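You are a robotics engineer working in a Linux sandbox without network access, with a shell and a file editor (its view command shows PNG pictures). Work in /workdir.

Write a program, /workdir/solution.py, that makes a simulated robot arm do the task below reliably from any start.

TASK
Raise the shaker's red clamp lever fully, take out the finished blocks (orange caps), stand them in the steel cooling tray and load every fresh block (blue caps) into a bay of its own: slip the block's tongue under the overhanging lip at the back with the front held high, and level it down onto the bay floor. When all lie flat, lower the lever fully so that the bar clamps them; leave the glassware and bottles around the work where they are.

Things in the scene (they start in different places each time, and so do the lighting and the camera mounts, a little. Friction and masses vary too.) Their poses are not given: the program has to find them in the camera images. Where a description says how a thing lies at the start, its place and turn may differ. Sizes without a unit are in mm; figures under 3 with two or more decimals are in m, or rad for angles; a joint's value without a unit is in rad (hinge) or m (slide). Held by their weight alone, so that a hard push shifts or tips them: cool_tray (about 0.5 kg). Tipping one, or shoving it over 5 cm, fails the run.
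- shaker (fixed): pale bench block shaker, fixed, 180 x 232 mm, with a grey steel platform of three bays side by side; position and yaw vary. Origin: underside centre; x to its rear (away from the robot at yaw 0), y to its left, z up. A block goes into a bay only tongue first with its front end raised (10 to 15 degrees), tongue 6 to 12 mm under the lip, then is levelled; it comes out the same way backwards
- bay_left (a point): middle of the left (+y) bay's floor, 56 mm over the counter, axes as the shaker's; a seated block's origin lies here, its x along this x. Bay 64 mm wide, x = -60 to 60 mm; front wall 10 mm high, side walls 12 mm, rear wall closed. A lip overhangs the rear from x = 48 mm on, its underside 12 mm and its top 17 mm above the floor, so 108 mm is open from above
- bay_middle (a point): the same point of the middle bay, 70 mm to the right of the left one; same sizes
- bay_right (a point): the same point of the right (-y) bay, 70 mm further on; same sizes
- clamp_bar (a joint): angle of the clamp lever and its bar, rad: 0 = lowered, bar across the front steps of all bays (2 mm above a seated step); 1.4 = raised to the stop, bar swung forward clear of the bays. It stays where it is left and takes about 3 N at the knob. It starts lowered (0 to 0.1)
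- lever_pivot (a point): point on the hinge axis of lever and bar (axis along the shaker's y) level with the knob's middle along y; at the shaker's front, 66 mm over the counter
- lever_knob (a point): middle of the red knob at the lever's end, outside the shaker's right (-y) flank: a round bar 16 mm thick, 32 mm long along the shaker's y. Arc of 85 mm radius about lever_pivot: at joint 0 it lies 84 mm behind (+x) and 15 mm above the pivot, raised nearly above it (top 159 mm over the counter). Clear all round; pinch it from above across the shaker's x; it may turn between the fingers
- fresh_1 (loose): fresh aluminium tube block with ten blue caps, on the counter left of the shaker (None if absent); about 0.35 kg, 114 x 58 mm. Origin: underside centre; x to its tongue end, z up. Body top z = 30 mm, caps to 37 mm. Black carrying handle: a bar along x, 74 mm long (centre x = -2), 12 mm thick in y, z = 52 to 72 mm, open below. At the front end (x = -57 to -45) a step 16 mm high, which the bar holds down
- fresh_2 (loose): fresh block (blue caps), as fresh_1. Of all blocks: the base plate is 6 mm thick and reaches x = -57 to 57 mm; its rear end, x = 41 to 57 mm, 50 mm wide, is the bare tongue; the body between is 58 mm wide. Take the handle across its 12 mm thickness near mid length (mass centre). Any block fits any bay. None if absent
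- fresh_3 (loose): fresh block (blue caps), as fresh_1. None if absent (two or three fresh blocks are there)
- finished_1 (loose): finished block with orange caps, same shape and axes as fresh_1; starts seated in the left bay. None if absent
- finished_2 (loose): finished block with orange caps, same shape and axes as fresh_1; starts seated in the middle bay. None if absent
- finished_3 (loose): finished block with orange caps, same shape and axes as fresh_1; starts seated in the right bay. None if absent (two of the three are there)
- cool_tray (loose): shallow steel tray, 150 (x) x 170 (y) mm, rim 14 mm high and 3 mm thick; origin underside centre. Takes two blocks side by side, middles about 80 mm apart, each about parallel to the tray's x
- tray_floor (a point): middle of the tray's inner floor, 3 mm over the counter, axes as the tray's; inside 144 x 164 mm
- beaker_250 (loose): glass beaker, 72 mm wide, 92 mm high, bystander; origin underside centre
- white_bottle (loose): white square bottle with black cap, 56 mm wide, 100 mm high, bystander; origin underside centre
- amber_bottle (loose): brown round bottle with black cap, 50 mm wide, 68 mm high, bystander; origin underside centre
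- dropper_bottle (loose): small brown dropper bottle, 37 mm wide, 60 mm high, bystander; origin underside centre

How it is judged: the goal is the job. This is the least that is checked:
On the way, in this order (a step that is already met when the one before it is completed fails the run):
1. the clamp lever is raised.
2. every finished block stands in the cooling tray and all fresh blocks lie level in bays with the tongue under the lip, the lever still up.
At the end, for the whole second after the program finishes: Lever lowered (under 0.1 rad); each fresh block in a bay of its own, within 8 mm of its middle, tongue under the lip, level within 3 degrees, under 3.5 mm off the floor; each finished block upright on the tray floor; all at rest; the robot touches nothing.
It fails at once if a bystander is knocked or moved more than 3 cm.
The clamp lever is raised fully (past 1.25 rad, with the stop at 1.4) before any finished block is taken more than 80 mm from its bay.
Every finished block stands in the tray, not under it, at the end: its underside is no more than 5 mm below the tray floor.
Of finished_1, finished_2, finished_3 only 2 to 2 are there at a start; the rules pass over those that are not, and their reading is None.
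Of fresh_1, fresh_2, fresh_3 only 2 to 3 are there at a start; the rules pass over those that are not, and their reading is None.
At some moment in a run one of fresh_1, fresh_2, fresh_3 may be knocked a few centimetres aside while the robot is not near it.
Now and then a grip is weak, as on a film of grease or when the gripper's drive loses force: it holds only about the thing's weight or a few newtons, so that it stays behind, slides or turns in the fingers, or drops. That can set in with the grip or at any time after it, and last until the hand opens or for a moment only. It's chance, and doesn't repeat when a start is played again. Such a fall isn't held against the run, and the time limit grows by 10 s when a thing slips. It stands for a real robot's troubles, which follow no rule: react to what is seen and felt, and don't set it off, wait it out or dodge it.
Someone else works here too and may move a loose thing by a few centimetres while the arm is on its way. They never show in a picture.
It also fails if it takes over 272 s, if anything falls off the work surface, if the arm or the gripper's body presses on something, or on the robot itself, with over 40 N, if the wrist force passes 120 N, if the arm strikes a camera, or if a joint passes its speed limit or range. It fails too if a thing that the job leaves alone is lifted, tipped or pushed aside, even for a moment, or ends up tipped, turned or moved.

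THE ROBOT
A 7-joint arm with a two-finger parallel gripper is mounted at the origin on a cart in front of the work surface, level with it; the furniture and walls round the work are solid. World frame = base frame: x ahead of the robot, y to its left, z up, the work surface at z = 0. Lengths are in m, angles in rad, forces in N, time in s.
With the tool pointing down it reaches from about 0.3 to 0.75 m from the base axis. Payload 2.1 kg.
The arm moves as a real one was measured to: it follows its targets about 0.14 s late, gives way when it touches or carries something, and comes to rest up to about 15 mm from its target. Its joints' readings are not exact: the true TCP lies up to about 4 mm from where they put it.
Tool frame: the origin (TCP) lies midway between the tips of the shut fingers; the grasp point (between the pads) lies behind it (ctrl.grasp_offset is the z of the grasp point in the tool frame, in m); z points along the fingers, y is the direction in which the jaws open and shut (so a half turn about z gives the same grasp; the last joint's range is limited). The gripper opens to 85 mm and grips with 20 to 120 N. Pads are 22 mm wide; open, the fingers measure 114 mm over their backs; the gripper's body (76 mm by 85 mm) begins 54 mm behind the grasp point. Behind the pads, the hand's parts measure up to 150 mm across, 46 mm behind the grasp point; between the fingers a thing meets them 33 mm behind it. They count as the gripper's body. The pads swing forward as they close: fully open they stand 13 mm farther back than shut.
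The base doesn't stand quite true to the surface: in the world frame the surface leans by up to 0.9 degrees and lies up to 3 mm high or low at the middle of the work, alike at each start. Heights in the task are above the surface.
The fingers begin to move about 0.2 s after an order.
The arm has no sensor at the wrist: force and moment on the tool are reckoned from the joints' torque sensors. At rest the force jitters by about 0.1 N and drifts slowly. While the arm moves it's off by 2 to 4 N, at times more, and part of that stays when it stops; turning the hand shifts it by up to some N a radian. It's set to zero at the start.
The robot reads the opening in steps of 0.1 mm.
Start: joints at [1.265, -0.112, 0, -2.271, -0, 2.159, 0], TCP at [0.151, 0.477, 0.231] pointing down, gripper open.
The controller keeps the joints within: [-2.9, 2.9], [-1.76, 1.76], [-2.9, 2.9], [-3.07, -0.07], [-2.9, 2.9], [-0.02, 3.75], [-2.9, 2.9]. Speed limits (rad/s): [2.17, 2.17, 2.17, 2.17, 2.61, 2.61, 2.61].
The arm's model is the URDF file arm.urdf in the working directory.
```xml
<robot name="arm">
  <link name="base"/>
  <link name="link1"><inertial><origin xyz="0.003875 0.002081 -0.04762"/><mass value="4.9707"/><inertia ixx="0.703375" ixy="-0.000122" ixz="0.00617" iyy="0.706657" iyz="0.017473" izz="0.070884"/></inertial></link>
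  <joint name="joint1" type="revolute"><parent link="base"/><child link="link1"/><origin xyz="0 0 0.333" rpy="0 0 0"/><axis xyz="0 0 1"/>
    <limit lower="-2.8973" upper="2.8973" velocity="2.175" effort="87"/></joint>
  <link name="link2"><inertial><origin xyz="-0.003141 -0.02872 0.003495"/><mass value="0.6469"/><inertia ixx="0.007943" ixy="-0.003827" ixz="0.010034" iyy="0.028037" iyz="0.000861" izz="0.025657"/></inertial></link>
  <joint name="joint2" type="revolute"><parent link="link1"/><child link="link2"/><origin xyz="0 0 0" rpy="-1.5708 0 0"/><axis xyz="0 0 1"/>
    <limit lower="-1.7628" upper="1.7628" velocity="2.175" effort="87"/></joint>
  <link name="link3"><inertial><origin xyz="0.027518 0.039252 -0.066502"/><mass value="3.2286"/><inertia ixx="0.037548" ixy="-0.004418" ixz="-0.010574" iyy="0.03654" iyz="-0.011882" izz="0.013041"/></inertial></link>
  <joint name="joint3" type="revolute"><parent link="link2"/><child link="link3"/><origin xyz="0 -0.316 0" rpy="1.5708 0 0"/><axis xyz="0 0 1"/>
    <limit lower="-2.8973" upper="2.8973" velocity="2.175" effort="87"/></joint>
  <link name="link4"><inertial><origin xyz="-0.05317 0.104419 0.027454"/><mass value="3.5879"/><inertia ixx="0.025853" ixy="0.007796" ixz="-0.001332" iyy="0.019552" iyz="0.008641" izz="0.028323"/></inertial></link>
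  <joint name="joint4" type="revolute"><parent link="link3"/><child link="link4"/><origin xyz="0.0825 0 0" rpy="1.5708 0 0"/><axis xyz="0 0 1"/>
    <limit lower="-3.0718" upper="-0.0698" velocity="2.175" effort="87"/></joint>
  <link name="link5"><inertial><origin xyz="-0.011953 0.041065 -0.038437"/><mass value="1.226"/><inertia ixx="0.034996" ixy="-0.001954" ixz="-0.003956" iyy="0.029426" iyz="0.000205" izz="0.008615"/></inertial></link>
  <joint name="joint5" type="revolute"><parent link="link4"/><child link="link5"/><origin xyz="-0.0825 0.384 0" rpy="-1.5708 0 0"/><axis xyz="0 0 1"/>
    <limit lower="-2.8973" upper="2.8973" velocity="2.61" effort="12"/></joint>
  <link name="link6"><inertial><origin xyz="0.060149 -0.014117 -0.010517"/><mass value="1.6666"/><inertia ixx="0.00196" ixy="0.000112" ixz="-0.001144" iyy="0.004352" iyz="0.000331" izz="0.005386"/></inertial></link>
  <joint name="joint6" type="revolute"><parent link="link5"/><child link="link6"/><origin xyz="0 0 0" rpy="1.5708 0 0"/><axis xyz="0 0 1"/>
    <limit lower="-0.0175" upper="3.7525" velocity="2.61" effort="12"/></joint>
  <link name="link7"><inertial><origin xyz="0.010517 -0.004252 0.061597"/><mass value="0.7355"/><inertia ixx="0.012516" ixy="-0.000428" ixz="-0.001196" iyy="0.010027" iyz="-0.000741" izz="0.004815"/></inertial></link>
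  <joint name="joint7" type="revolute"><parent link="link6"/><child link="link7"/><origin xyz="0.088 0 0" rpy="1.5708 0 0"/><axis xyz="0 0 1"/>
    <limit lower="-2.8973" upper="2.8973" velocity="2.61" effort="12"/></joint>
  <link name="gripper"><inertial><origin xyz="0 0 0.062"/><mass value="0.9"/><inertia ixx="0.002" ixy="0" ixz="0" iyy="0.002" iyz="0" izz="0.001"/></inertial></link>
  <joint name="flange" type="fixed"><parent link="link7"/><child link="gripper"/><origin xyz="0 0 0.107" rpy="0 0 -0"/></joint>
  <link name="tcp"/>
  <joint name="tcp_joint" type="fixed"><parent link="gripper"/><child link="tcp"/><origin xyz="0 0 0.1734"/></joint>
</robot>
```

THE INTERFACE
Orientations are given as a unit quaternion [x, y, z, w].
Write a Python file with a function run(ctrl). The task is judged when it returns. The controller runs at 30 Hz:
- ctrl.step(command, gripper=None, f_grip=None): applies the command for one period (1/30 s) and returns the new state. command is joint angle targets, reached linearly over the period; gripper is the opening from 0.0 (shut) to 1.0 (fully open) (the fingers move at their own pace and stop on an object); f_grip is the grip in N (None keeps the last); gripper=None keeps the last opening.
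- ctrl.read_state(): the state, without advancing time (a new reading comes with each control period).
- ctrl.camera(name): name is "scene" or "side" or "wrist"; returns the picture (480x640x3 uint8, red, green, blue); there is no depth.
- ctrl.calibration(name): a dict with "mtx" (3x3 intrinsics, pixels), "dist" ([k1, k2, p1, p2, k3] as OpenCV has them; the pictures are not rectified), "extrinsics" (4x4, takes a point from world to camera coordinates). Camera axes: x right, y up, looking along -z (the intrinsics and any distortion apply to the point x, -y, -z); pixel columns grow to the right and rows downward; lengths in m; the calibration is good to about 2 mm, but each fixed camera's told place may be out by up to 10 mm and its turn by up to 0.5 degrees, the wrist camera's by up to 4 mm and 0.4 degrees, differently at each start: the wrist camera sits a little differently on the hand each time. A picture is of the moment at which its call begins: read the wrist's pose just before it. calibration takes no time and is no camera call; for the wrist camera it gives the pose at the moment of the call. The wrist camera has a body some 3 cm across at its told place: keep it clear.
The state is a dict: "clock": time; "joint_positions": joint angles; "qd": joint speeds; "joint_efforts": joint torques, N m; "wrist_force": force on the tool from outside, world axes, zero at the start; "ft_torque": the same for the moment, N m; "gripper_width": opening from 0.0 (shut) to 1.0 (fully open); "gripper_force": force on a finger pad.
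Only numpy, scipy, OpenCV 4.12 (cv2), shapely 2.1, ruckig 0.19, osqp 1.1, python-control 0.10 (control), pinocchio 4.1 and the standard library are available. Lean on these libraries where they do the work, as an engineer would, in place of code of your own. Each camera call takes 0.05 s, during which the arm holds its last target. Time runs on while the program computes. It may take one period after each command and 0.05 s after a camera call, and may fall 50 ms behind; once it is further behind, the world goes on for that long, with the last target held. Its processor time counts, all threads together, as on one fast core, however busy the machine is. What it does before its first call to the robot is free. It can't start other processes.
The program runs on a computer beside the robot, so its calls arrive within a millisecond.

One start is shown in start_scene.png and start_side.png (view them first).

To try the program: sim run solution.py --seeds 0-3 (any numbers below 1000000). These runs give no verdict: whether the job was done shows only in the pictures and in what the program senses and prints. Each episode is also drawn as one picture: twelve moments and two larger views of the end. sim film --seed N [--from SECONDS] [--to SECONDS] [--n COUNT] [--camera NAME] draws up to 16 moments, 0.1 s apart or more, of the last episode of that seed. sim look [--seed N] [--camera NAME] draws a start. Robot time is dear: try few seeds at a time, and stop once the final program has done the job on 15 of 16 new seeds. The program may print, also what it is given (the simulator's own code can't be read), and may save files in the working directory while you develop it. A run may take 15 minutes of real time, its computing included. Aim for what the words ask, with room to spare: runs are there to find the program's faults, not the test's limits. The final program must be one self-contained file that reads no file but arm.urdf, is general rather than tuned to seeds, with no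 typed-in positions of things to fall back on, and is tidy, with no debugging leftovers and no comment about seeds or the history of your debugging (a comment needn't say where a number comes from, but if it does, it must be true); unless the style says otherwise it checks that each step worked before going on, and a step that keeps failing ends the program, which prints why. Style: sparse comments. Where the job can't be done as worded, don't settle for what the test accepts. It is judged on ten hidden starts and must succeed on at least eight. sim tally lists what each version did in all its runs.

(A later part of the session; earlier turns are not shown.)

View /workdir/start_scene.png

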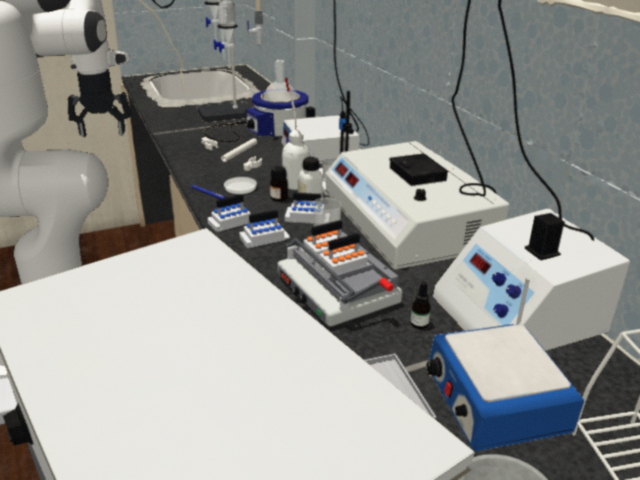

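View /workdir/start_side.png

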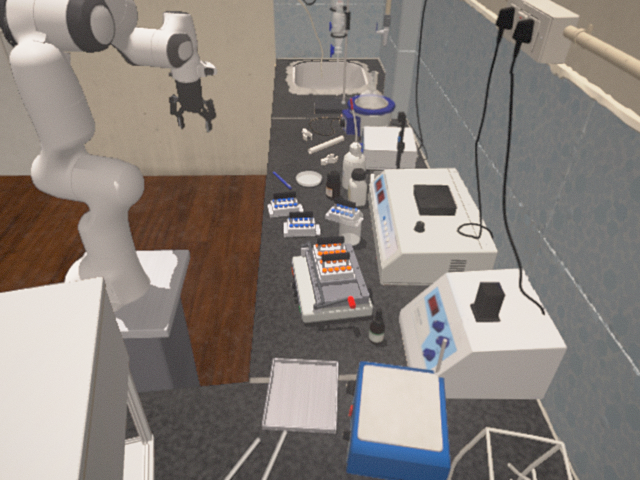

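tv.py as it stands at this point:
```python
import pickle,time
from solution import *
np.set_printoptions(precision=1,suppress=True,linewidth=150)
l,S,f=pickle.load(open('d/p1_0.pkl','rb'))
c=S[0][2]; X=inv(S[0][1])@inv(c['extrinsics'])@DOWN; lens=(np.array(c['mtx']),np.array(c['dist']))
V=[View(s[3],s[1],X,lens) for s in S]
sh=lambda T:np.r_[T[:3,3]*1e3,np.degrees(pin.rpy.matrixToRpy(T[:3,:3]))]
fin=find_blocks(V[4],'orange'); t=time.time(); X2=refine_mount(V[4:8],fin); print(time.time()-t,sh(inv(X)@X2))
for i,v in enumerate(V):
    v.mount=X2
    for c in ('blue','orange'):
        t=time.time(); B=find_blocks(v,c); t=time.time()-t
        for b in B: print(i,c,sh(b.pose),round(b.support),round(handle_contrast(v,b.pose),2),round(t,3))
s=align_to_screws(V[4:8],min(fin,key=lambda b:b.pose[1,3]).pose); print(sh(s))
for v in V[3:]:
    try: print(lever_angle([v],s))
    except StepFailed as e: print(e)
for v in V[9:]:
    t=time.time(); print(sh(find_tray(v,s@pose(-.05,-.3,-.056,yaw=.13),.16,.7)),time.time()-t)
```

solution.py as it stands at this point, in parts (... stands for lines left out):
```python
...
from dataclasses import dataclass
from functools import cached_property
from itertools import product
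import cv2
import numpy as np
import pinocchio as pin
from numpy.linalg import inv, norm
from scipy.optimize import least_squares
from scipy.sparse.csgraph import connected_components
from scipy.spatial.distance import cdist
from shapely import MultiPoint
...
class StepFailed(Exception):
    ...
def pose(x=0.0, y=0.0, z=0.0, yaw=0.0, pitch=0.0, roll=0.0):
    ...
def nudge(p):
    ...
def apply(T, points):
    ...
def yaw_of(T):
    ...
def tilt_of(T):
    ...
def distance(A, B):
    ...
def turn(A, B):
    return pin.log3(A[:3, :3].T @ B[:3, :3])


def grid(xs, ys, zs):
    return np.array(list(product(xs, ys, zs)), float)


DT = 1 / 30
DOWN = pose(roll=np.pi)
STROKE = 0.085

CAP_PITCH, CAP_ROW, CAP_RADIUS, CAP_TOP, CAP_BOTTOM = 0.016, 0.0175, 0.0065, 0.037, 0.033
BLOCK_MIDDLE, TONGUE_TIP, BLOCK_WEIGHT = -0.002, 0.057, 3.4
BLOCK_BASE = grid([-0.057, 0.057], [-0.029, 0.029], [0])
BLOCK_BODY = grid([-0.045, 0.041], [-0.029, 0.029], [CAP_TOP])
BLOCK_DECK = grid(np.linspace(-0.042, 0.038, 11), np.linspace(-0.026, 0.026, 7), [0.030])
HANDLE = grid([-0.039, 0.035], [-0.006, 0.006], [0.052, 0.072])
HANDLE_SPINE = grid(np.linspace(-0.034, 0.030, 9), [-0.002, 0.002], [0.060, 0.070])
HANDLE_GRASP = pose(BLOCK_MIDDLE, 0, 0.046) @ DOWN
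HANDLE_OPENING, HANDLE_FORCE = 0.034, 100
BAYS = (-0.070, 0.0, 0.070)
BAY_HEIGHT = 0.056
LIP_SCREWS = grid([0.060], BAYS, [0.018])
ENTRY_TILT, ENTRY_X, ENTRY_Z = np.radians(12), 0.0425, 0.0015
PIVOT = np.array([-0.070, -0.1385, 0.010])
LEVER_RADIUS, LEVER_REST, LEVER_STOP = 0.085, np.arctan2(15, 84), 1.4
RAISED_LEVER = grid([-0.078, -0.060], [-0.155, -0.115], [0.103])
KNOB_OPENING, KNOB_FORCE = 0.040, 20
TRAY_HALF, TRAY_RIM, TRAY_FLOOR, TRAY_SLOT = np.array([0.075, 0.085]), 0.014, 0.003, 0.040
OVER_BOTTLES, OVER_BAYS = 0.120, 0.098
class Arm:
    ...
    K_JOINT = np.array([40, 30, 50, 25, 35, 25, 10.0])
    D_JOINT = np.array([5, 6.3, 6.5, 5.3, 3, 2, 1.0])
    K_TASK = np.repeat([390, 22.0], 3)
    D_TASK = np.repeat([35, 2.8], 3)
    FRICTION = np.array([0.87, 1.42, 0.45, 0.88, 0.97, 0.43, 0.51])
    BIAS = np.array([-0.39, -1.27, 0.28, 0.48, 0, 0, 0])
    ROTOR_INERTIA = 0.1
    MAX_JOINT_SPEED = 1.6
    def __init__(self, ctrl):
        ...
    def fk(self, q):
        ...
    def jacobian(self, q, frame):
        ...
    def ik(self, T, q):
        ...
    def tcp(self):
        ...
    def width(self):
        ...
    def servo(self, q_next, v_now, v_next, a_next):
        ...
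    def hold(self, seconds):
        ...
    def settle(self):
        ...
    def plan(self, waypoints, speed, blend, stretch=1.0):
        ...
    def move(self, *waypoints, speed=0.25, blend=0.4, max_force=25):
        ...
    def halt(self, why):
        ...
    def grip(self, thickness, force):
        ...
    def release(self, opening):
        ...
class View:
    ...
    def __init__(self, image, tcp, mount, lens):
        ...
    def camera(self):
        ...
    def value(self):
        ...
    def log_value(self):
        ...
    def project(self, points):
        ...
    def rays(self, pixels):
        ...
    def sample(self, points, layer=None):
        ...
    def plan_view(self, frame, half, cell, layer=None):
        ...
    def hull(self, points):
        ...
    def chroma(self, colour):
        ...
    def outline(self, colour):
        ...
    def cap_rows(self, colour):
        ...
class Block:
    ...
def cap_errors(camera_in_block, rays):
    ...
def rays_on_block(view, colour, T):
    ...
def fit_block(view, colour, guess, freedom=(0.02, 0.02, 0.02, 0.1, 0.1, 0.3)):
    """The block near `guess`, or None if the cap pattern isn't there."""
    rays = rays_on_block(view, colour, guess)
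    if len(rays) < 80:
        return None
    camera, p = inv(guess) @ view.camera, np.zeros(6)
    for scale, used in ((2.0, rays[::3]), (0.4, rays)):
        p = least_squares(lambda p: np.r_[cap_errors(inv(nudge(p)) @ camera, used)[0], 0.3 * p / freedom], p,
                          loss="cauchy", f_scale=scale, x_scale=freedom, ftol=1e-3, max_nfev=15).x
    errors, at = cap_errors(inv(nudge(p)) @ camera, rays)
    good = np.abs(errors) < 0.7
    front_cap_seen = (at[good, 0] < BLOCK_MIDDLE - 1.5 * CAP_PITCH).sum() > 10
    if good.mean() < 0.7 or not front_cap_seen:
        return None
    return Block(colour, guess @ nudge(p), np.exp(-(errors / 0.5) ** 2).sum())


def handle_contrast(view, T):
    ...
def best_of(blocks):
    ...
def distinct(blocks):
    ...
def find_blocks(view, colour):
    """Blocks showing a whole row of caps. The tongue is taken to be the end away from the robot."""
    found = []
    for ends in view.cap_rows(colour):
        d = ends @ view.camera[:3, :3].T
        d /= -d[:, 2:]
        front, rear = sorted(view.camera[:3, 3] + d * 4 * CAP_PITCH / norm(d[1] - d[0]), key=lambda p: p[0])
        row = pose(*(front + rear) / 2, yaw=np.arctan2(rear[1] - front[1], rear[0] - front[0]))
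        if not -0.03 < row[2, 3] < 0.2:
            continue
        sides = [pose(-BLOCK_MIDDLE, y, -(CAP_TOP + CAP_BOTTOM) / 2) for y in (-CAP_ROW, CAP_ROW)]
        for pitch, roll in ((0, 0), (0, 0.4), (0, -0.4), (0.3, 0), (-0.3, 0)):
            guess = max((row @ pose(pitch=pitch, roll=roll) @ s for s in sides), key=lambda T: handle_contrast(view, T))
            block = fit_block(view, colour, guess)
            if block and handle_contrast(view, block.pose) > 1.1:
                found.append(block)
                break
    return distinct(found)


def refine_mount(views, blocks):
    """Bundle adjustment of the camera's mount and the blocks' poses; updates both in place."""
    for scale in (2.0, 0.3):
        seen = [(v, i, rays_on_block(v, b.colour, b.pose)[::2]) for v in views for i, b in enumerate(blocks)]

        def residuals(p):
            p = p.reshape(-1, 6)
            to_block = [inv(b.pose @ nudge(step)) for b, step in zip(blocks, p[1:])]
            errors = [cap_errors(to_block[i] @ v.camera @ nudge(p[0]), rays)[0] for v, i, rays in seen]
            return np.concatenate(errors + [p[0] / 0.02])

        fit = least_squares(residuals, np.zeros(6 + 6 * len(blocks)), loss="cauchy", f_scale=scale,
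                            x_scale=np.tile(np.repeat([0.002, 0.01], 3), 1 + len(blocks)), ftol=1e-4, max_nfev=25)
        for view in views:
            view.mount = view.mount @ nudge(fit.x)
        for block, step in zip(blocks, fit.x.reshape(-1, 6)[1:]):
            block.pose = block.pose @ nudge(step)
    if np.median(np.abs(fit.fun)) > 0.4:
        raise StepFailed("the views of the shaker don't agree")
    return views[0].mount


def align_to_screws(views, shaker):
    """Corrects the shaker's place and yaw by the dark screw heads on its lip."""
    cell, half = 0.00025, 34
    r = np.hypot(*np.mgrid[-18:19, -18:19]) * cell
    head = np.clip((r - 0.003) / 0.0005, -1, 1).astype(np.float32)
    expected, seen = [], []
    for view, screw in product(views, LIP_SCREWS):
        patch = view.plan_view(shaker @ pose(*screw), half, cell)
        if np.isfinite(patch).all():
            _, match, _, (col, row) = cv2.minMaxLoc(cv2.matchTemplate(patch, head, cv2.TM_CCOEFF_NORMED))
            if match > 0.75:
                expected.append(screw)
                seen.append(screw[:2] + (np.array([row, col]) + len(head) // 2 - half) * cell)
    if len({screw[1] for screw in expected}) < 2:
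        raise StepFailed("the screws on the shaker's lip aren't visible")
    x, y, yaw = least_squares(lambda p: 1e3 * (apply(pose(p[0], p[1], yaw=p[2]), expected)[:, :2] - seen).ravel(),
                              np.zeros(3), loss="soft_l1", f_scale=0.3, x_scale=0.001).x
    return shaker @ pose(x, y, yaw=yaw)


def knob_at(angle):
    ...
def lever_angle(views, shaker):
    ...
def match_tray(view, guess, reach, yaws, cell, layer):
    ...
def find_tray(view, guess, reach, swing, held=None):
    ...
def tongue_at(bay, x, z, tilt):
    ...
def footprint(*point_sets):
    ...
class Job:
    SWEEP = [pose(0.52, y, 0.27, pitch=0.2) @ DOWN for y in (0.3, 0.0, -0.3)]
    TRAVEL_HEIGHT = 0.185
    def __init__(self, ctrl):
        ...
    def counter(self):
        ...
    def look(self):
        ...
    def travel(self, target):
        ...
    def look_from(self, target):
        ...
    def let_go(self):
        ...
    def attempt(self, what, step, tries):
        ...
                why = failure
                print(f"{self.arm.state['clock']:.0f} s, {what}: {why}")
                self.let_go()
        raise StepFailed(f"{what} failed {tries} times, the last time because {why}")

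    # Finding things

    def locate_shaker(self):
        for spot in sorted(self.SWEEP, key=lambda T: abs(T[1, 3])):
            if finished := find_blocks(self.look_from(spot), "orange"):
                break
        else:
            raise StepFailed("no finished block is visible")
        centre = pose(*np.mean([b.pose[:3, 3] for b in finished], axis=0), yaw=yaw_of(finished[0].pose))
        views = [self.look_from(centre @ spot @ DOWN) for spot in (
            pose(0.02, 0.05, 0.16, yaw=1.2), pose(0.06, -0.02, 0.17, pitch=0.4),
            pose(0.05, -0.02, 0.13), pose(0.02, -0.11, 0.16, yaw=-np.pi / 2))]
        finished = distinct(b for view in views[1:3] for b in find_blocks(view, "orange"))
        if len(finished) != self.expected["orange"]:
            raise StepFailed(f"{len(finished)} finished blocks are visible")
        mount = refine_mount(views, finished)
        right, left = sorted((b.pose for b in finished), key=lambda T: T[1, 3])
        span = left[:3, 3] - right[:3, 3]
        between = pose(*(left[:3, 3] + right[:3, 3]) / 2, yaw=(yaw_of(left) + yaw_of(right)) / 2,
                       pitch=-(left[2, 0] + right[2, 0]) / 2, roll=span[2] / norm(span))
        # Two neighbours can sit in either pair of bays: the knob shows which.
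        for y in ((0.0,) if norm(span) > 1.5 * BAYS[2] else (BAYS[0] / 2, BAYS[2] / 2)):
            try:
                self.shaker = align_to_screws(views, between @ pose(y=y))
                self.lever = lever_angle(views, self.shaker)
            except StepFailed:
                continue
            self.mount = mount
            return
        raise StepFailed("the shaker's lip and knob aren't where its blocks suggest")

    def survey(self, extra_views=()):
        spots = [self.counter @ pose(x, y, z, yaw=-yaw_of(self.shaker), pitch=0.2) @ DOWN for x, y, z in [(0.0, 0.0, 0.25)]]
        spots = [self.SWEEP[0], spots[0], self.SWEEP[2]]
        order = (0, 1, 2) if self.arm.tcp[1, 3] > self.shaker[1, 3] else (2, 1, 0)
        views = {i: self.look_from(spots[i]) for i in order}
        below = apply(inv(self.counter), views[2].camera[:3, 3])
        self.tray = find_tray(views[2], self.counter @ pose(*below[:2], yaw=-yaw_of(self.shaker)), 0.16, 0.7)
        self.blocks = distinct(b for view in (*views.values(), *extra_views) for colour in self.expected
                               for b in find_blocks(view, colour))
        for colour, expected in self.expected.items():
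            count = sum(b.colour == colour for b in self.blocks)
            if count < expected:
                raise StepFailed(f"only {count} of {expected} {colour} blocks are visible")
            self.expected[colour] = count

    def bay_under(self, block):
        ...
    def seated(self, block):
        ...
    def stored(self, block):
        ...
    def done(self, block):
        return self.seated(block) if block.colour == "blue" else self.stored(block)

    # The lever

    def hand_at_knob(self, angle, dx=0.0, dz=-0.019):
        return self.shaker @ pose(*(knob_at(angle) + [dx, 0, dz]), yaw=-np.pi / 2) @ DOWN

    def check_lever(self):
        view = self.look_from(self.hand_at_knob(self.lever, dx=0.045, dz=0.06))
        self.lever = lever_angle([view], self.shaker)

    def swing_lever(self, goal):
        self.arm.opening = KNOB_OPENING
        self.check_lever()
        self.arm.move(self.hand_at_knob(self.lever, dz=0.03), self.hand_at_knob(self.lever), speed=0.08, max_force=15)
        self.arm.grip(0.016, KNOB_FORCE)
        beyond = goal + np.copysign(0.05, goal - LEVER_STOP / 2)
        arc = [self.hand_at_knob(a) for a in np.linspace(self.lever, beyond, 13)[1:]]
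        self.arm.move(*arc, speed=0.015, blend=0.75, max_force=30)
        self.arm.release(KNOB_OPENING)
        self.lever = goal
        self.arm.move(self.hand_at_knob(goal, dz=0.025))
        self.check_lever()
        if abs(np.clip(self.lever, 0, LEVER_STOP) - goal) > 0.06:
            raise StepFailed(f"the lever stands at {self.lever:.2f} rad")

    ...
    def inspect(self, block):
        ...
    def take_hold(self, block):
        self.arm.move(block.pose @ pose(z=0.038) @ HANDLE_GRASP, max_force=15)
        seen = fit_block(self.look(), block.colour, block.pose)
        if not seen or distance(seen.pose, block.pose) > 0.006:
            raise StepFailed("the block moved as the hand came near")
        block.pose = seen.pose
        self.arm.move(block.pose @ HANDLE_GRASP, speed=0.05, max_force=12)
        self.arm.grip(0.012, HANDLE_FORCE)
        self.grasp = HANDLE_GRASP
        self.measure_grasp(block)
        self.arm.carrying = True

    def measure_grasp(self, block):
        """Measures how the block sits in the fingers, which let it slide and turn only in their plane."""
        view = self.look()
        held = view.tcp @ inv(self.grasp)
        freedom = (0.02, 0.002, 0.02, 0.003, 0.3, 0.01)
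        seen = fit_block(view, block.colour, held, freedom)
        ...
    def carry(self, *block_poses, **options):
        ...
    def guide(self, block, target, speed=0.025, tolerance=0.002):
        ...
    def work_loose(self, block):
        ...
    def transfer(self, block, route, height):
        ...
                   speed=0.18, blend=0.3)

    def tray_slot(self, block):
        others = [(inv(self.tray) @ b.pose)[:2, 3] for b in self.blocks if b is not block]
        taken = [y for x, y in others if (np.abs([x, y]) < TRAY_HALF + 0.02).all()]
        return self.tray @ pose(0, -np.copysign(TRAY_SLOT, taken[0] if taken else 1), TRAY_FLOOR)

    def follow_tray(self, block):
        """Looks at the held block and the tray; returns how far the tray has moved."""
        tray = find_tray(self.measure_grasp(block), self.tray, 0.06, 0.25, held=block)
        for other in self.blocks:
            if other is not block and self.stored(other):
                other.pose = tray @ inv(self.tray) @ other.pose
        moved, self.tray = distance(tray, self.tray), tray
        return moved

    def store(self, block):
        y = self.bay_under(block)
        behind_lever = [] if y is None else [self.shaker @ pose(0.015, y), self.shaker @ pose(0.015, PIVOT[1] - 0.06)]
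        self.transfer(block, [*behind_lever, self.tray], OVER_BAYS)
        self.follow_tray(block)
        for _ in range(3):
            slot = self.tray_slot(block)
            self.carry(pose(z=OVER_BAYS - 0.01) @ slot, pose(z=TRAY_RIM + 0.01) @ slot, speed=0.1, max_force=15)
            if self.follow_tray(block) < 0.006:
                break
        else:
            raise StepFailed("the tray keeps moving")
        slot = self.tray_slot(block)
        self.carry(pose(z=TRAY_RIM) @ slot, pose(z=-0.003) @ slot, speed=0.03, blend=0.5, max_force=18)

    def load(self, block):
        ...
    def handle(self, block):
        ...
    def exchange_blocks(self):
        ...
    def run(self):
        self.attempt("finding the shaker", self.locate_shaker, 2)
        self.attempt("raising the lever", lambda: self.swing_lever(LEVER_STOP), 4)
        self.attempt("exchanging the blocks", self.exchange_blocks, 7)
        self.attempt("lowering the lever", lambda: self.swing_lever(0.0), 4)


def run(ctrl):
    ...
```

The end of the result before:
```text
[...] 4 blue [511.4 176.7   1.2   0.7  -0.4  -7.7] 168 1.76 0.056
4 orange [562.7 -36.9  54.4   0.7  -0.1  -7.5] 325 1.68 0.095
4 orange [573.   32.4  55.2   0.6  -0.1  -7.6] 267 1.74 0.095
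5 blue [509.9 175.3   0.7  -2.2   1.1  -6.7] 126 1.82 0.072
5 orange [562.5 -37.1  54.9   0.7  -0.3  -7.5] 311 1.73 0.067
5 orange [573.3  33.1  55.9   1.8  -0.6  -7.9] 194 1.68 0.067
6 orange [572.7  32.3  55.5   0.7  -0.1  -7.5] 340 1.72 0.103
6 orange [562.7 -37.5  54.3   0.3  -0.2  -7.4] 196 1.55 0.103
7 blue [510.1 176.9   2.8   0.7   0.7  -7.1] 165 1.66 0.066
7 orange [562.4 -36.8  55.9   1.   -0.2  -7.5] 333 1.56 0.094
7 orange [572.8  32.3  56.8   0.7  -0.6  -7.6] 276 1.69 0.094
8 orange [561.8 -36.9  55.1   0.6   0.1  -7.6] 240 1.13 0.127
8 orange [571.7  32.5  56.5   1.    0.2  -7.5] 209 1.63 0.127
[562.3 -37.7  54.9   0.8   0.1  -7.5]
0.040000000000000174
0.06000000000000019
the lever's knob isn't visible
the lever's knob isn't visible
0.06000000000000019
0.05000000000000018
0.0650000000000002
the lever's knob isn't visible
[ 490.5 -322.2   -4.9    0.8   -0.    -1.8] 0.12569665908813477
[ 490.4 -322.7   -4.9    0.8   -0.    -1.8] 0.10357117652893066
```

```bash
cd /workdir; python3 - <<'E'
s=open('solution.py').read()
s=s.replace('''DT = 1 / 30
''','''def robust_fit(errors, start, spread, scale):
    """Minimises errors in mm under a Cauchy loss, with a weak pull of each parameter towards zero."""
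    def residuals(u):
        e = errors(start + (u - 1) * spread) / scale
        return np.concatenate([np.sign(e) * np.sqrt(np.log1p(e * e)), start / spread + u - 1])

    spread = np.asarray(spread)
    fit = least_squares(residuals, np.ones(len(spread)), ftol=1e-3, max_nfev=20)
    return start + (fit.x - 1) * spread


DT = 1 / 30
''')
s=s.replace('''least_squares(lambda p: np.r_[cap_errors(inv(nudge(p)) @ camera, used)[0], 0.3 * p / freedom], p,
                          loss="cauchy", f_scale=scale, x_scale=freedom, ftol=1e-3, max_nfev=15).x''','''robust_fit(lambda p: cap_errors(inv(nudge(p)) @ camera, used)[0], p, freedom, scale)''')
a=s.index('        def residuals(p):'); b=s.index('        raise StepFailed("the views of')
s=s[:a]+'''        def errors(p):
            to_block = [inv(b.pose @ nudge(step)) for b, step in zip(blocks, p.reshape(-1, 6)[1:])]
            return np.concatenate([cap_errors(to_block[i] @ v.camera @ nudge(p), rays)[0] for v, i, rays in seen])

        spread = np.r_[np.repeat([0.003, 0.005], 3), np.tile(np.repeat([0.01, 0.05], 3), len(blocks))]
        steps = robust_fit(errors, np.zeros(len(spread)), spread, scale)
        misfit = np.median(np.abs(errors(steps)))
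        for view in views:
            view.mount = view.mount @ nudge(steps)
        for block, step in zip(blocks, steps.reshape(-1, 6)[1:]):
            block.pose = block.pose @ nudge(step)
    if misfit > 0.4:
'''+s[b:]
a=s.index('    x, y, yaw = least_squares'); b=s.index('    return shaker @ pose(x, y, yaw=yaw)')
s=s[:a]+'''    x, y, yaw = robust_fit(lambda p: 1e3 * (apply(pose(p[0], p[1], yaw=p[2]), expected)[:, :2] - seen).ravel(),
                           np.zeros(3), (0.005, 0.005, 0.03), 0.7)
'''+s[b:]
s=s.replace("block.pose) > 1.1","block.pose) > 0.9")
s=s.replace('''        spots = [self.counter @ pose(x, y, z, yaw=-yaw_of(self.shaker), pitch=0.2) @ DOWN for x, y, z in [(0.0, 0.0, 0.25)]]
        spots = [self.SWEEP[0], spots[0], self.SWEEP[2]]
''','''        spots = [self.SWEEP[0], self.counter @ pose(0.02, 0, 0.27, pitch=0.2) @ DOWN, self.SWEEP[2]]
''')
open('solution.py','w').write(s)
E
OMP_NUM_THREADS=1 python3 tv.py
cat > wrap.txt <<'E'

import pickle as _pk, time as _tm, traceback as _tb
np.set_printoptions(precision=1,suppress=True,linewidth=170)
_sh=lambda T:np.r_[T[:3,3]*1e3,np.degrees(pin.rpy.matrixToRpy(T[:3,:3]))]
class _P:
    def __init__(s,c): s.c=c; s.log=[]; s.job=None
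    def __getattr__(s,n): return getattr(s.c,n)
    def step(s,q,g=None,f=None):
        st=s.c.step(q,g,f); s.log.append((q,g,s.job.arm.ref,st,s.job.arm.carrying)); return st
def run(ctrl):
    p=_P(ctrl); j=p.job=Job(p); V=[]; L=[]; t0=_tm.time()
    key='%d'%(abs(np.array(ctrl.calibration('side')['extrinsics'])[0,3])*1e7%1e5)
    look=j.look
    def lk():
        v=look(); V.append((j.arm.state['clock'],v.image,v.tcp,v.mount)); return v
    j.look=lk
    def wrap(n,info):
        f=getattr(j,n)
        def g(*a,**k):
            try: r=f(*a,**k)
            except StepFailed as e:
                L.append('%.1f v%d %s FAILED %s'%(j.arm.state['clock'],len(V)-1,n,e)); raise
            L.append('%.1f v%d %s %s'%(j.arm.state['clock'],len(V)-1,n,info(*a))); return r
        setattr(j,n,g)
    m0=j.mount
    rel=lambda b:'%s %s'%(b.colour,'tray %s'%_sh(inv(j.tray)@b.pose) if distance(j.tray,b.pose)<.1 else _sh(inv(j.shaker)@b.pose))
    wrap('locate_shaker',lambda:'%s mount %s lever %.3f'%(_sh(j.shaker),_sh(inv(m0)@j.mount),j.lever))
    wrap('check_lever',lambda:'%.3f'%j.lever)
    wrap('survey',lambda *a:'tray %s\n   '%_sh(j.tray)+'\n   '.join(map(rel,j.blocks)))
    wrap('inspect',rel)
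    wrap('measure_grasp',lambda b:'%s grasp %s'%(rel(b),_sh(j.grasp@DOWN)))
    wrap('follow_tray',lambda b:_sh(j.tray))
    try:
        j.run(); print('DONE')
    except StepFailed as e: print('STOPPED',e)
    except BaseException: print(_tb.format_exc()[-900:]); raise
    finally:
        print('log',key,'real',round(_tm.time()-t0),'views',len(V))
        open('d/%s.txt'%key,'w').write('\n'.join(L)+'\n')
        _pk.dump((p.log,V,j.lens,j.shaker,j.tray),open('d/%s.pkl'%key,'wb'))
E
cat solution.py wrap.txt > dev.py; time sim run dev.py --seeds 0; cat $(ls -t d/*.txt | head -1)
```

```text
0.3546864986419678 [-2.9 -3.3  0.6  0.1  0.3 -0.3]
0 blue [439.  276.4   1.3   0.7  -1.9 -11.2] 236 1.46 0.144
0 blue [549.7 375.6   1.6   0.3  -0.8  -1.3] 168 1.57 0.144
0 blue [515.2 174.4  -0.7   0.8  -0.6  -7.2] 166 1.61 0.144
1 blue [515.  174.6   0.1   0.3  -1.8  -7.4] 257 1.55 0.162
1 blue [436.9 276.9   1.4   0.5   0.8 -11.2] 203 1.64 0.162
1 blue [550.4 377.4   1.1   1.5  -2.   -1.8] 110 1.56 0.162
2 blue [438.9 277.    2.5   1.9  -1.7 -11.3] 335 1.26 0.126
2 blue [514.6 174.4   0.8   0.5  -0.4  -7.2] 240 1.61 0.126
2 blue [549.1 375.5   3.4   0.7  -0.5  -1.3] 177 1.61 0.126
3 blue [511.6 177.7  -0.4   0.5  -0.4  -7.6] 118 1.59 0.061
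3 orange [563.4 -36.4  52.8   0.9  -0.5  -7.5] 241 1.63 0.128
3 orange [573.7  33.1  53.7   0.6  -0.5  -7.6] 202 1.68 0.128
4 blue [511.5 176.7   1.1   0.7  -0.4  -7.7] 168 1.76 0.05
4 orange [562.7 -36.9  54.4   0.7  -0.1  -7.5] 325 1.68 0.094
4 orange [573.   32.4  55.2   0.5  -0.1  -7.6] 267 1.74 0.094
5 blue [510.  175.3   0.7  -2.1   1.   -6.7] 126 1.82 0.058
5 orange [562.5 -37.1  54.9   0.6  -0.3  -7.5] 311 1.73 0.05
5 orange [573.3  33.   55.9   1.7  -0.6  -7.9] 194 1.68 0.05
6 orange [572.7  32.2  55.5   0.7  -0.1  -7.5] 340 1.72 0.075
6 orange [562.7 -37.5  54.3   0.3  -0.2  -7.4] 196 1.55 0.075
7 blue [510.1 176.9   2.7   0.6   0.7  -7.1] 165 1.66 0.053
7 orange [562.4 -36.8  56.    0.9  -0.2  -7.5] 333 1.56 0.073
7 orange [572.8  32.3  56.8   0.6  -0.6  -7.6] 276 1.69 0.073
8 orange [561.8 -36.9  55.    0.5   0.1  -7.6] 240 1.13 0.072
8 orange [571.8  32.5  56.5   1.    0.2  -7.5] 209 1.63 0.072
[562.3 -37.7  54.9   0.7   0.1  -7.5]
0.040000000000000174
0.06000000000000019
the lever's knob isn't visible
the lever's knob isn't visible
0.06000000000000019
0.05000000000000018
0.06000000000000019
the lever's knob isn't visible
[ 490.4 -322.3   -4.7    0.7   -0.    -1.8] 0.09966826438903809
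[ 490.4 -322.8   -4.7    0.7   -0.    -1.8] 0.09350728988647461
seed 0: stopped at 247.68 s: the program stopped with an error, or used up its computing time (247.68 s, 3.38 s of it while the program computed)
  peaks (forces smoothed over 0.04 s; joint_speed as a share of its limit): {'wrist_N': 12.02, 'joint_speed': 0.73}; upsets: ['fresh_1 knocked at 47.9 s']
  printed:
    Traceback (most recent call last):
      File "/workdir/dev.py", line 856, in run
        _pk.dump((p.log,V,j.lens,j.shaker,j.tray),open('d/%s.pkl'%key,'wb'))
        ~~~~~~~~^^^^^^^^^^^^^^^^^^^^^^^^^^^^^^^^^^^^^^^^^^^^^^^^^^^^^^^^^^^^
    OSError: [Errno 27] File too large
    18 s, raising the lever: the lever stands at 1.33 rad
    97 s, exchanging the blocks: a block is no longer where it was seen
    135 s, exchanging the blocks: blocks keep turning up out of place
    158 s, exchanging the blocks: blocks keep turning up out of place
    180 s, exchanging the blocks: blocks keep turning up out of place
    202 s, exchanging the blocks: blocks keep turning up out of place
    224 s, exchanging the blocks: blocks keep turning up out of place
    247 s, exchanging the blocks: blocks keep turning up out of place
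    STOPPED exchanging the blocks failed 7 times, the last time because blocks keep turning up out of place
    log 58723 real 498 views 132
seed 0 drawn, picture: /workdir/pics/film_3_0.png
1 run
9.0 v4 locate_shaker [562.1 -38.1  54.8   0.8   0.2  -8.3] mount [-0.6 -5.9  1.  -0.4 -0.2  0.3] lever 0.060
10.3 v5 check_lever 0.015
18.1 v6 check_lever 1.325
18.8 v7 check_lever 1.325
25.1 v8 check_lever 1.400
30.9 v11 survey tray [ 491.7 -324.5   -5.1    0.8    0.1   -2.3]
   orange [ 1.2  1.   0.   0.5 -1.6  0.1]
   blue [-169.1  292.2  -57.9   -1.2    1.9   -3.7]
   orange [ 1.9 70.5 -0.9 -0.6 -1.  -0. ]
   blue [-77.4 201.1 -57.4  -1.1  -1.8   0.4]
   blue [-69.2 405.7 -59.1  -0.7  -2.5   6.3]
32.9 v12 inspect orange [ 0.2  0.6  0.1 -0.4 -0.8 -0.1]
35.6 v14 measure_grasp orange [-0.3  1.3  0.6 -0.3 -0.6 -0.3] grasp [-1.5 -0.6 45.6  0.1 -0.   0.1]
36.9 v15 measure_grasp orange [ 1.6 -0.1 13.4 -0.  11.9  0. ] grasp [-1.5 -0.5 45.5  0.1  0.1  0.1]
38.1 v16 measure_grasp orange [-13.9  -0.4  14.1  -0.1  12.1   0.1] grasp [-1.5 -0.5 45.6  0.1  0.   0.1]
41.0 v17 measure_grasp orange tray [ 0.1  2.1 97.7 -0.   0.1  0.2] grasp [-1.5 -0.6 45.6  0.2 -0.   0.1]
41.0 v17 follow_tray [ 491.7 -324.    -5.1    0.8    0.1   -2.3]
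42.4 v18 measure_grasp orange tray [ -0.  -40.1  26.5  -0.1   0.1  -0. ] grasp [-1.5 -0.6 45.6  0.2 -0.   0.1]
42.4 v18 follow_tray [ 490.7 -323.4   -5.1    0.8    0.1   -2.9]
46.1 v19 inspect orange tray [  2.4 -40.5   3.2  -0.   -0.9   0. ]
48.4 v20 inspect orange [ 1.1 70.5  0.1 -0.2 -0.9 -0.1]
50.9 v22 measure_grasp orange [ 0.4 70.7  0.6 -0.3 -0.6 -0.3] grasp [-1.4 -0.6 45.6  0.1 -0.2  0.1]
52.1 v23 measure_grasp orange [ 2.  70.1 13.4  0.  11.9 -0. ] grasp [-1.5 -0.6 45.7  0.1 -0.1  0.1]
53.3 v24 measure_grasp orange [-13.9  69.6  13.9  -0.1  12.1   0.1] grasp [-1.4 -0.6 45.7  0.1 -0.1  0.1]
56.5 v25 measure_grasp orange tray [-0.2  2.2 97.9  0.   0.2  0.2] grasp [-1.4 -0.6 45.6  0.1 -0.2  0.1]
56.5 v25 follow_tray [ 491.7 -323.5   -5.1    0.8    0.1   -2.9]
58.0 v26 measure_grasp orange tray [ 0.5 39.8 27.4 -0.1 -0.2 -0.1] grasp [-1.4 -0.6 45.6  0.2 -0.1  0.1]
58.0 v26 follow_tray [ 490.7 -323.9   -5.1    0.8    0.1   -2.9]
61.5 v27 inspect orange tray [ 2.7 39.4  3.1 -0.1 -0.9  0. ]
64.5 v28 inspect blue [-78.4 203.3 -56.6  -0.1  -1.4   0. ]
67.0 v30 measure_grasp blue [-79.1 203.4 -55.5  -0.5  -0.7  -0.1] grasp [-1.5 -0.6 45.3  0.  -0.2  0.1]
68.0 v31 measure_grasp blue [-79.1 203.7 -42.8  -0.5  -0.8  -0.1] grasp [-1.5 -0.6 45.3  0.  -0.2  0.1]
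70.3 v32 measure_grasp blue [-13.  -68.9  75.7   0.   11.9   0. ] grasp [-1.6 -0.6 45.2  0.1 -0.1  0.1]
71.5 v33 measure_grasp blue [-12.9 -69.5  35.7  -0.   12.    0. ] grasp [-1.5 -0.6 45.2  0.1 -0.2  0.1]
72.6 v34 measure_grasp blue [-13.1 -69.8  13.5  -0.1  12.    0. ] grasp [-1.5 -0.6 45.2  0.1 -0.1  0.1]
74.0 v35 measure_grasp blue [  1.3 -70.6  13.5  -0.1  12.    0. ] grasp [-1.5 -0.6 45.2  0.1 -0.1  0.1]
75.7 v36 measure_grasp blue [  1.4 -69.8   0.8  -0.   -0.4  -0. ] grasp [-1.6 -0.6 45.2  0.1  0.1  0.1]
77.8 v37 inspect blue [  2.2 -69.9  -0.3   0.   -1.2   0.1]
80.2 v38 inspect blue [-167.6  293.   -56.8   -0.2   -1.1   -3.8]
82.8 v40 measure_grasp blue [-167.9  293.4  -55.8   -0.4   -0.8   -4. ] grasp [-1.6 -0.5 45.2  0.  -0.1  0.1]
83.9 v41 measure_grasp blue [-167.7  293.6  -43.    -0.4   -0.8   -4. ] grasp [-1.6 -0.5 45.2  0.  -0.1  0.1]
86.5 v42 measure_grasp blue [-13.2   0.9  75.9   0.   12.1   0. ] grasp [-1.6 -0.5 45.1  0.1 -0.1  0.1]
87.3 v43 measure_grasp blue [-13.   -0.2  35.6  -0.1  12.   -0. ] grasp [-1.6 -0.6 45.1  0.1 -0.1  0.1]
88.4 v44 measure_grasp blue [-13.1  -0.5  13.5  -0.1  12.   -0.1] grasp [-1.6 -0.6 45.1  0.1 -0.1  0.1]
89.4 v45 measure_grasp blue [ 1.2  0.3 13.5 -0.1 12.   0. ] grasp [-1.6 -0.6 45.1  0.2 -0.1  0.1]
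91.1 v46 measure_grasp blue [ 1.4  0.3  0.8  0.1 -0.5  0. ] grasp [-1.7 -0.5 45.1  0.2  0.3  0.2]
93.2 v47 inspect blue [ 2.1  0.2 -0.3  0.  -1.2  0.1]
96.8 v49 inspect FAILED a block is no longer where it was seen
102.7 v52 survey tray [ 491.6 -323.9   -5.1    0.8    0.1   -2.3]
   blue [ 3.3  0.5 -0.7  0.8 -2.5  0.2]
   orange tray [ 3.9 39.8  2.4  1.  -1.5 -0.4]
   blue [  2.7 -71.   -0.4  -0.9  -1.7   0.3]
   orange tray [  2.5 -41.4   2.3  -1.2  -1.5  -0.3]
   blue [-138.7  405.7  -59.1   -1.    -0.7    6.1]
104.4 v53 inspect blue [ 2.   0.1 -0.3 -0.1 -1.2  0.1]
106.9 v54 inspect blue [-138.8  406.   -56.4   -0.1   -1.4    6. ]
109.6 v56 measure_grasp blue [-139.3  406.1  -55.3   -0.7   -0.9    5.7] grasp [-1.6 -0.6 45.1  0.  -0.2  0.1]
110.7 v57 measure_grasp blue [-139.2  406.2  -42.5   -0.7   -1.     5.7] grasp [-1.6 -0.5 45.1  0.1 -0.2  0.1]
113.5 v58 measure_grasp blue [-13.5  71.3  76.5   0.   12.1   0. ] grasp [-1.5 -0.6 44.9  0.1 -0.3  0.1]
114.6 v59 measure_grasp blue [-13.2  69.7  35.3  -0.1  12.   -0. ] grasp [-1.5 -0.6 44.9  0.1 -0.3  0.1]
116.1 v60 measure_grasp blue [-12.9  69.5  13.5  -0.1  12.   -0. ] grasp [-1.5 -0.6 45.   0.1 -0.3  0.1]
117.4 v61 measure_grasp blue [ 1.3 70.3 13.5 -0.  11.9 -0. ] grasp [-1.5 -0.6 45.   0.1 -0.2  0.1]
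119.2 v62 measure_grasp blue [ 1.6 70.1  0.8  0.  -0.3  0. ] grasp [-1.6 -0.6 45.   0.1  0.   0.1]
121.2 v63 inspect blue [ 2.3 69.9 -0.2 -0.1 -1.3  0.1]
126.7 v66 survey tray [ 491.6 -324.4   -5.1    0.8    0.1   -2.3]
   blue [ 3.8  0.7 -0.8  1.1 -3.2  0.2]
   blue [  2.8 -71.1  -0.4  -1.1  -1.8   0.3]
   orange tray [ 3.9 40.2  2.4  1.  -1.4 -0.4]
   orange tray [  2.5 -41.1   2.3  -1.5  -1.5  -0.4]
   blue [ 3.1 70.  -1.5 -0.6 -1.4  0.1]
128.4 v67 inspect blue [ 2.1  0.2 -0.4 -0.1 -1.3  0.1]
133.4 v70 survey tray [ 492.1 -324.1   -5.1    0.8    0.1   -2.3]
   blue [ 3.7  0.7 -0.6  1.1 -3.   0.2]
   orange tray [ 3.6 40.   2.6  1.2 -1.7 -0.4]
   blue [  2.7 -70.9  -0.5  -0.8  -1.7   0.3]
   orange tray [  2.  -41.7   2.2  -1.9  -1.6  -0.3]
   blue [ 3.1 69.8 -1.3 -1.  -1.3  0.2]
135.4 v71 inspect blue [ 2.1  0.1 -0.3 -0.2 -1.3  0.1]
141.2 v74 survey tray [ 491.7 -324.4   -5.1    0.8    0.1   -2.9]
   blue [ 3.6  0.7 -0.4  1.  -2.8  0.2]
   orange tray [ 3.9 41.1  2.6  2.3 -2.3  0.2]
   blue [  2.8 -71.1  -0.6  -1.1  -1.8   0.3]
   orange tray [  3.  -40.9   1.9  -1.2  -1.8   0.2]
   blue [ 2.9 69.9 -1.1 -0.7 -1.   0.1]
143.3 v75 inspect blue [ 2.1  0.2 -0.3 -0.  -1.3  0.1]
148.5 v78 survey tray [ 491.6 -324.4   -5.1    0.8    0.1   -2.9]
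   blue [ 3.8  0.9 -0.9  1.3 -3.1  0.2]
   orange tray [ 4.  40.9  2.6  2.  -2.3  0.2]
   blue [  2.8 -71.1  -0.5  -1.   -1.8   0.3]
   orange tray [  3.2 -41.2   1.9  -1.5  -2.1   0.2]
   blue [ 3.  70.1 -1.4 -0.4 -1.2  0.1]
150.5 v79 inspect blue [ 2.   0.1 -0.3 -0.1 -1.2  0.1]
155.7 v82 survey tray [ 491.6 -324.4   -5.1    0.8    0.1   -2.9]
   blue [ 3.8  0.8 -0.8  1.2 -3.2  0.2]
   orange tray [ 3.9 40.9  2.4  2.1 -2.3  0.1]
   blue [  2.6 -70.9  -0.4  -0.8  -1.6   0.3]
   orange tray [  3.1 -41.3   2.1  -1.9  -2.    0.2]
   blue [ 3.  70.1 -1.3 -0.5 -1.2  0.1]
157.7 v83 inspect blue [ 2.1  0.2 -0.2 -0.1 -1.3  0.1]
163.5 v86 survey tray [ 491.6 -324.4   -5.1    0.8    0.1   -2.9]
   blue [ 3.6  0.7 -0.7  1.  -2.8  0.2]
   orange tray [ 3.7 40.7  2.7  1.6 -1.8  0.2]
   blue [  2.8 -71.2  -0.6  -1.1  -1.8   0.3]
   orange tray [  2.8 -41.1   2.1  -1.5  -1.4   0.1]
   blue [ 3.  70.  -1.2 -0.6 -1.2  0.1]
165.6 v87 inspect blue [ 2.1  0.2 -0.4 -0.1 -1.3  0.1]
170.7 v90 survey tray [ 492.1 -324.4   -5.1    0.8    0.1   -2.3]
   blue [ 3.8  0.8 -0.8  1.3 -3.2  0.2]
   orange tray [ 3.9 40.7  2.5  1.7 -2.3 -0.4]
   blue [  2.8 -71.2  -0.6  -1.1  -1.9   0.3]
   orange tray [  2.3 -41.1   2.   -1.5  -2.   -0.4]
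   blue [ 3.1 70.1 -1.5 -0.5 -1.2  0.1]
172.7 v91 inspect blue [ 2.1  0.2 -0.3  0.1 -1.2  0.1]
177.9 v94 survey tray [ 491.6 -324.4   -5.1    0.8    0.1   -2.9]
   blue [ 3.7  0.9 -0.8  1.4 -3.1  0.2]
   blue [  3.  -71.   -0.6  -0.9  -2.1   0.4]
   orange tray [ 3.9 41.   2.3  2.1 -2.2  0.1]
   orange tray [  3.1 -40.9   2.2  -1.2  -2.    0.2]
   blue [ 3.1 70.  -1.3 -0.5 -1.3  0.1]
180.0 v95 inspect blue [ 2.1  0.2 -0.3  0.  -1.3  0.1]
185.8 v98 survey tray [ 491.7 -324.4   -5.1    0.8    0.1   -2.3]
   blue [ 3.3  0.6 -0.6  0.9 -2.4  0.2]
   orange tray [ 4.3 41.1  2.5  2.4 -2.2 -0.4]
   blue [  3.  -71.2  -0.7  -1.2  -2.1   0.3]
   orange tray [  2.5 -40.8   2.   -0.9  -1.6  -0.3]
   blue [ 3.  69.8 -1.3 -0.8 -1.1  0.1]
187.8 v99 inspect blue [ 2.   0.1 -0.2 -0.2 -1.1  0.1]
193.0 v102 survey tray [ 491.6 -324.4   -5.1    0.8    0.1   -2.3]
   blue [ 3.7  0.8 -0.7  1.2 -3.   0.2]
   orange tray [ 4.4 41.   2.6  2.3 -2.4 -0.4]
   blue [  2.8 -71.   -0.4  -0.8  -1.9   0.3]
   orange tray [  2.7 -41.2   2.5  -1.7  -2.1  -0.3]
   blue [ 3.1 70.  -1.4 -0.6 -1.2  0.1]
195.0 v103 inspect blue [ 2.2  0.1 -0.4 -0.1 -1.3  0.1]
200.2 v106 survey tray [ 491.6 -324.4   -5.1    0.8    0.1   -2.9]
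   blue [ 3.8  0.8 -0.8  1.3 -3.2  0.2]
   orange tray [ 4.  40.8  2.4  1.8 -2.4  0.1]
   blue [  2.8 -71.1  -0.7  -1.   -1.8   0.3]
   orange tray [  2.9 -40.6   2.3  -0.8  -1.7   0.2]
   blue [ 3.1 69.9 -1.3 -0.7 -1.4  0. ]
202.2 v107 inspect blue [ 2.   0.2 -0.3  0.  -1.2  0.1]
208.0 v110 survey tray [ 491.6 -324.4   -5.1    0.8    0.1   -2.3]
   blue [ 3.6  0.8 -0.8  1.2 -2.9  0.2]
   orange tray [ 4.2 40.8  2.5  1.9 -2.  -0.4]
   blue [  3.  -71.3  -0.6  -1.4  -2.    0.3]
   orange tray [  2.5 -41.1   2.3  -1.5  -1.7  -0.4]
   blue [ 2.9 69.8 -1.1 -0.8 -1.   0.1]
210.0 v111 inspect blue [ 2.   0.1 -0.3 -0.1 -1.1  0.1]
215.2 v114 survey tray [ 491.6 -324.4   -5.1    0.8    0.1   -2.9]
   blue [ 3.7  0.8 -0.8  1.2 -3.1  0.2]
   orange tray [ 4.  41.   2.2  2.1 -2.3  0.1]
   blue [  2.7 -71.1  -0.5  -1.   -1.7   0.3]
   orange tray [  3.1 -41.1   2.2  -1.5  -2.    0.2]
   blue [ 3.  70.  -1.3 -0.6 -1.2  0.1]
217.2 v115 inspect blue [ 2.2  0.2 -0.3 -0.  -1.4  0.1]
222.4 v118 survey tray [ 491.6 -324.4   -5.1    0.8    0.1   -2.3]
   blue [ 3.8  0.9 -0.9  1.4 -3.2  0.2]
   orange tray [ 4.5 40.9  2.6  2.1 -2.6 -0.4]
   blue [  2.8 -71.   -0.5  -0.9  -1.8   0.3]
   orange tray [  2.4 -41.    2.5  -1.4  -1.7  -0.4]
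   blue [ 2.9 69.9 -1.2 -0.7 -1.1  0.1]
224.4 v119 inspect blue [ 2.   0.2 -0.3  0.  -1.2  0.1]
230.2 v122 survey tray [ 491.7 -324.4   -5.1    0.8    0.1   -2.3]
   blue [ 3.7  0.8 -0.8  1.2 -3.1  0.2]
   orange tray [ 4.2 40.7  2.6  1.8 -2.2 -0.4]
   blue [  2.9 -71.4  -0.8  -1.4  -2.    0.3]
   orange tray [  2.7 -41.2   2.   -1.6  -2.   -0.3]
   blue [ 2.9 69.9 -1.3 -0.7 -1.1  0.1]
232.3 v123 inspect blue [ 2.1  0.1 -0.3 -0.2 -1.3  0.1]
237.4 v126 survey tray [ 492.1 -324.4   -5.1    0.8    0.1   -2.3]
   blue [ 3.7  0.8 -0.7  1.2 -3.1  0.2]
   orange tray [ 3.9 41.1  2.4  2.4 -2.4 -0.4]
   blue [  2.8 -71.   -0.6  -0.8  -1.9   0.3]
   orange tray [  2.1 -40.9   2.5  -1.3  -1.9  -0.4]
   blue [ 3.1 70.2 -1.6 -0.4 -1.3  0.1]
239.5 v127 inspect blue [ 2.1  0.3 -0.3  0.1 -1.3  0.1]
244.6 v130 survey tray [ 491.6 -324.4   -5.1    0.8    0.1   -2.9]
   blue [ 3.6  0.8 -0.6  1.2 -3.   0.2]
   orange tray [ 3.9 40.7  2.6  1.7 -2.2  0.1]
   blue [  2.7 -71.2  -0.6  -1.2  -1.7   0.3]
   orange tray [  3.2 -41.1   1.9  -1.4  -2.2   0.2]
   blue [ 3.2 70.  -1.3 -0.6 -1.4  0.1]
246.6 v131 inspect blue [ 2.2  0.1 -0.3 -0.1 -1.4  0.1]

real	8m29.158s
user	0m0.044s
sys	0m0.016s
```

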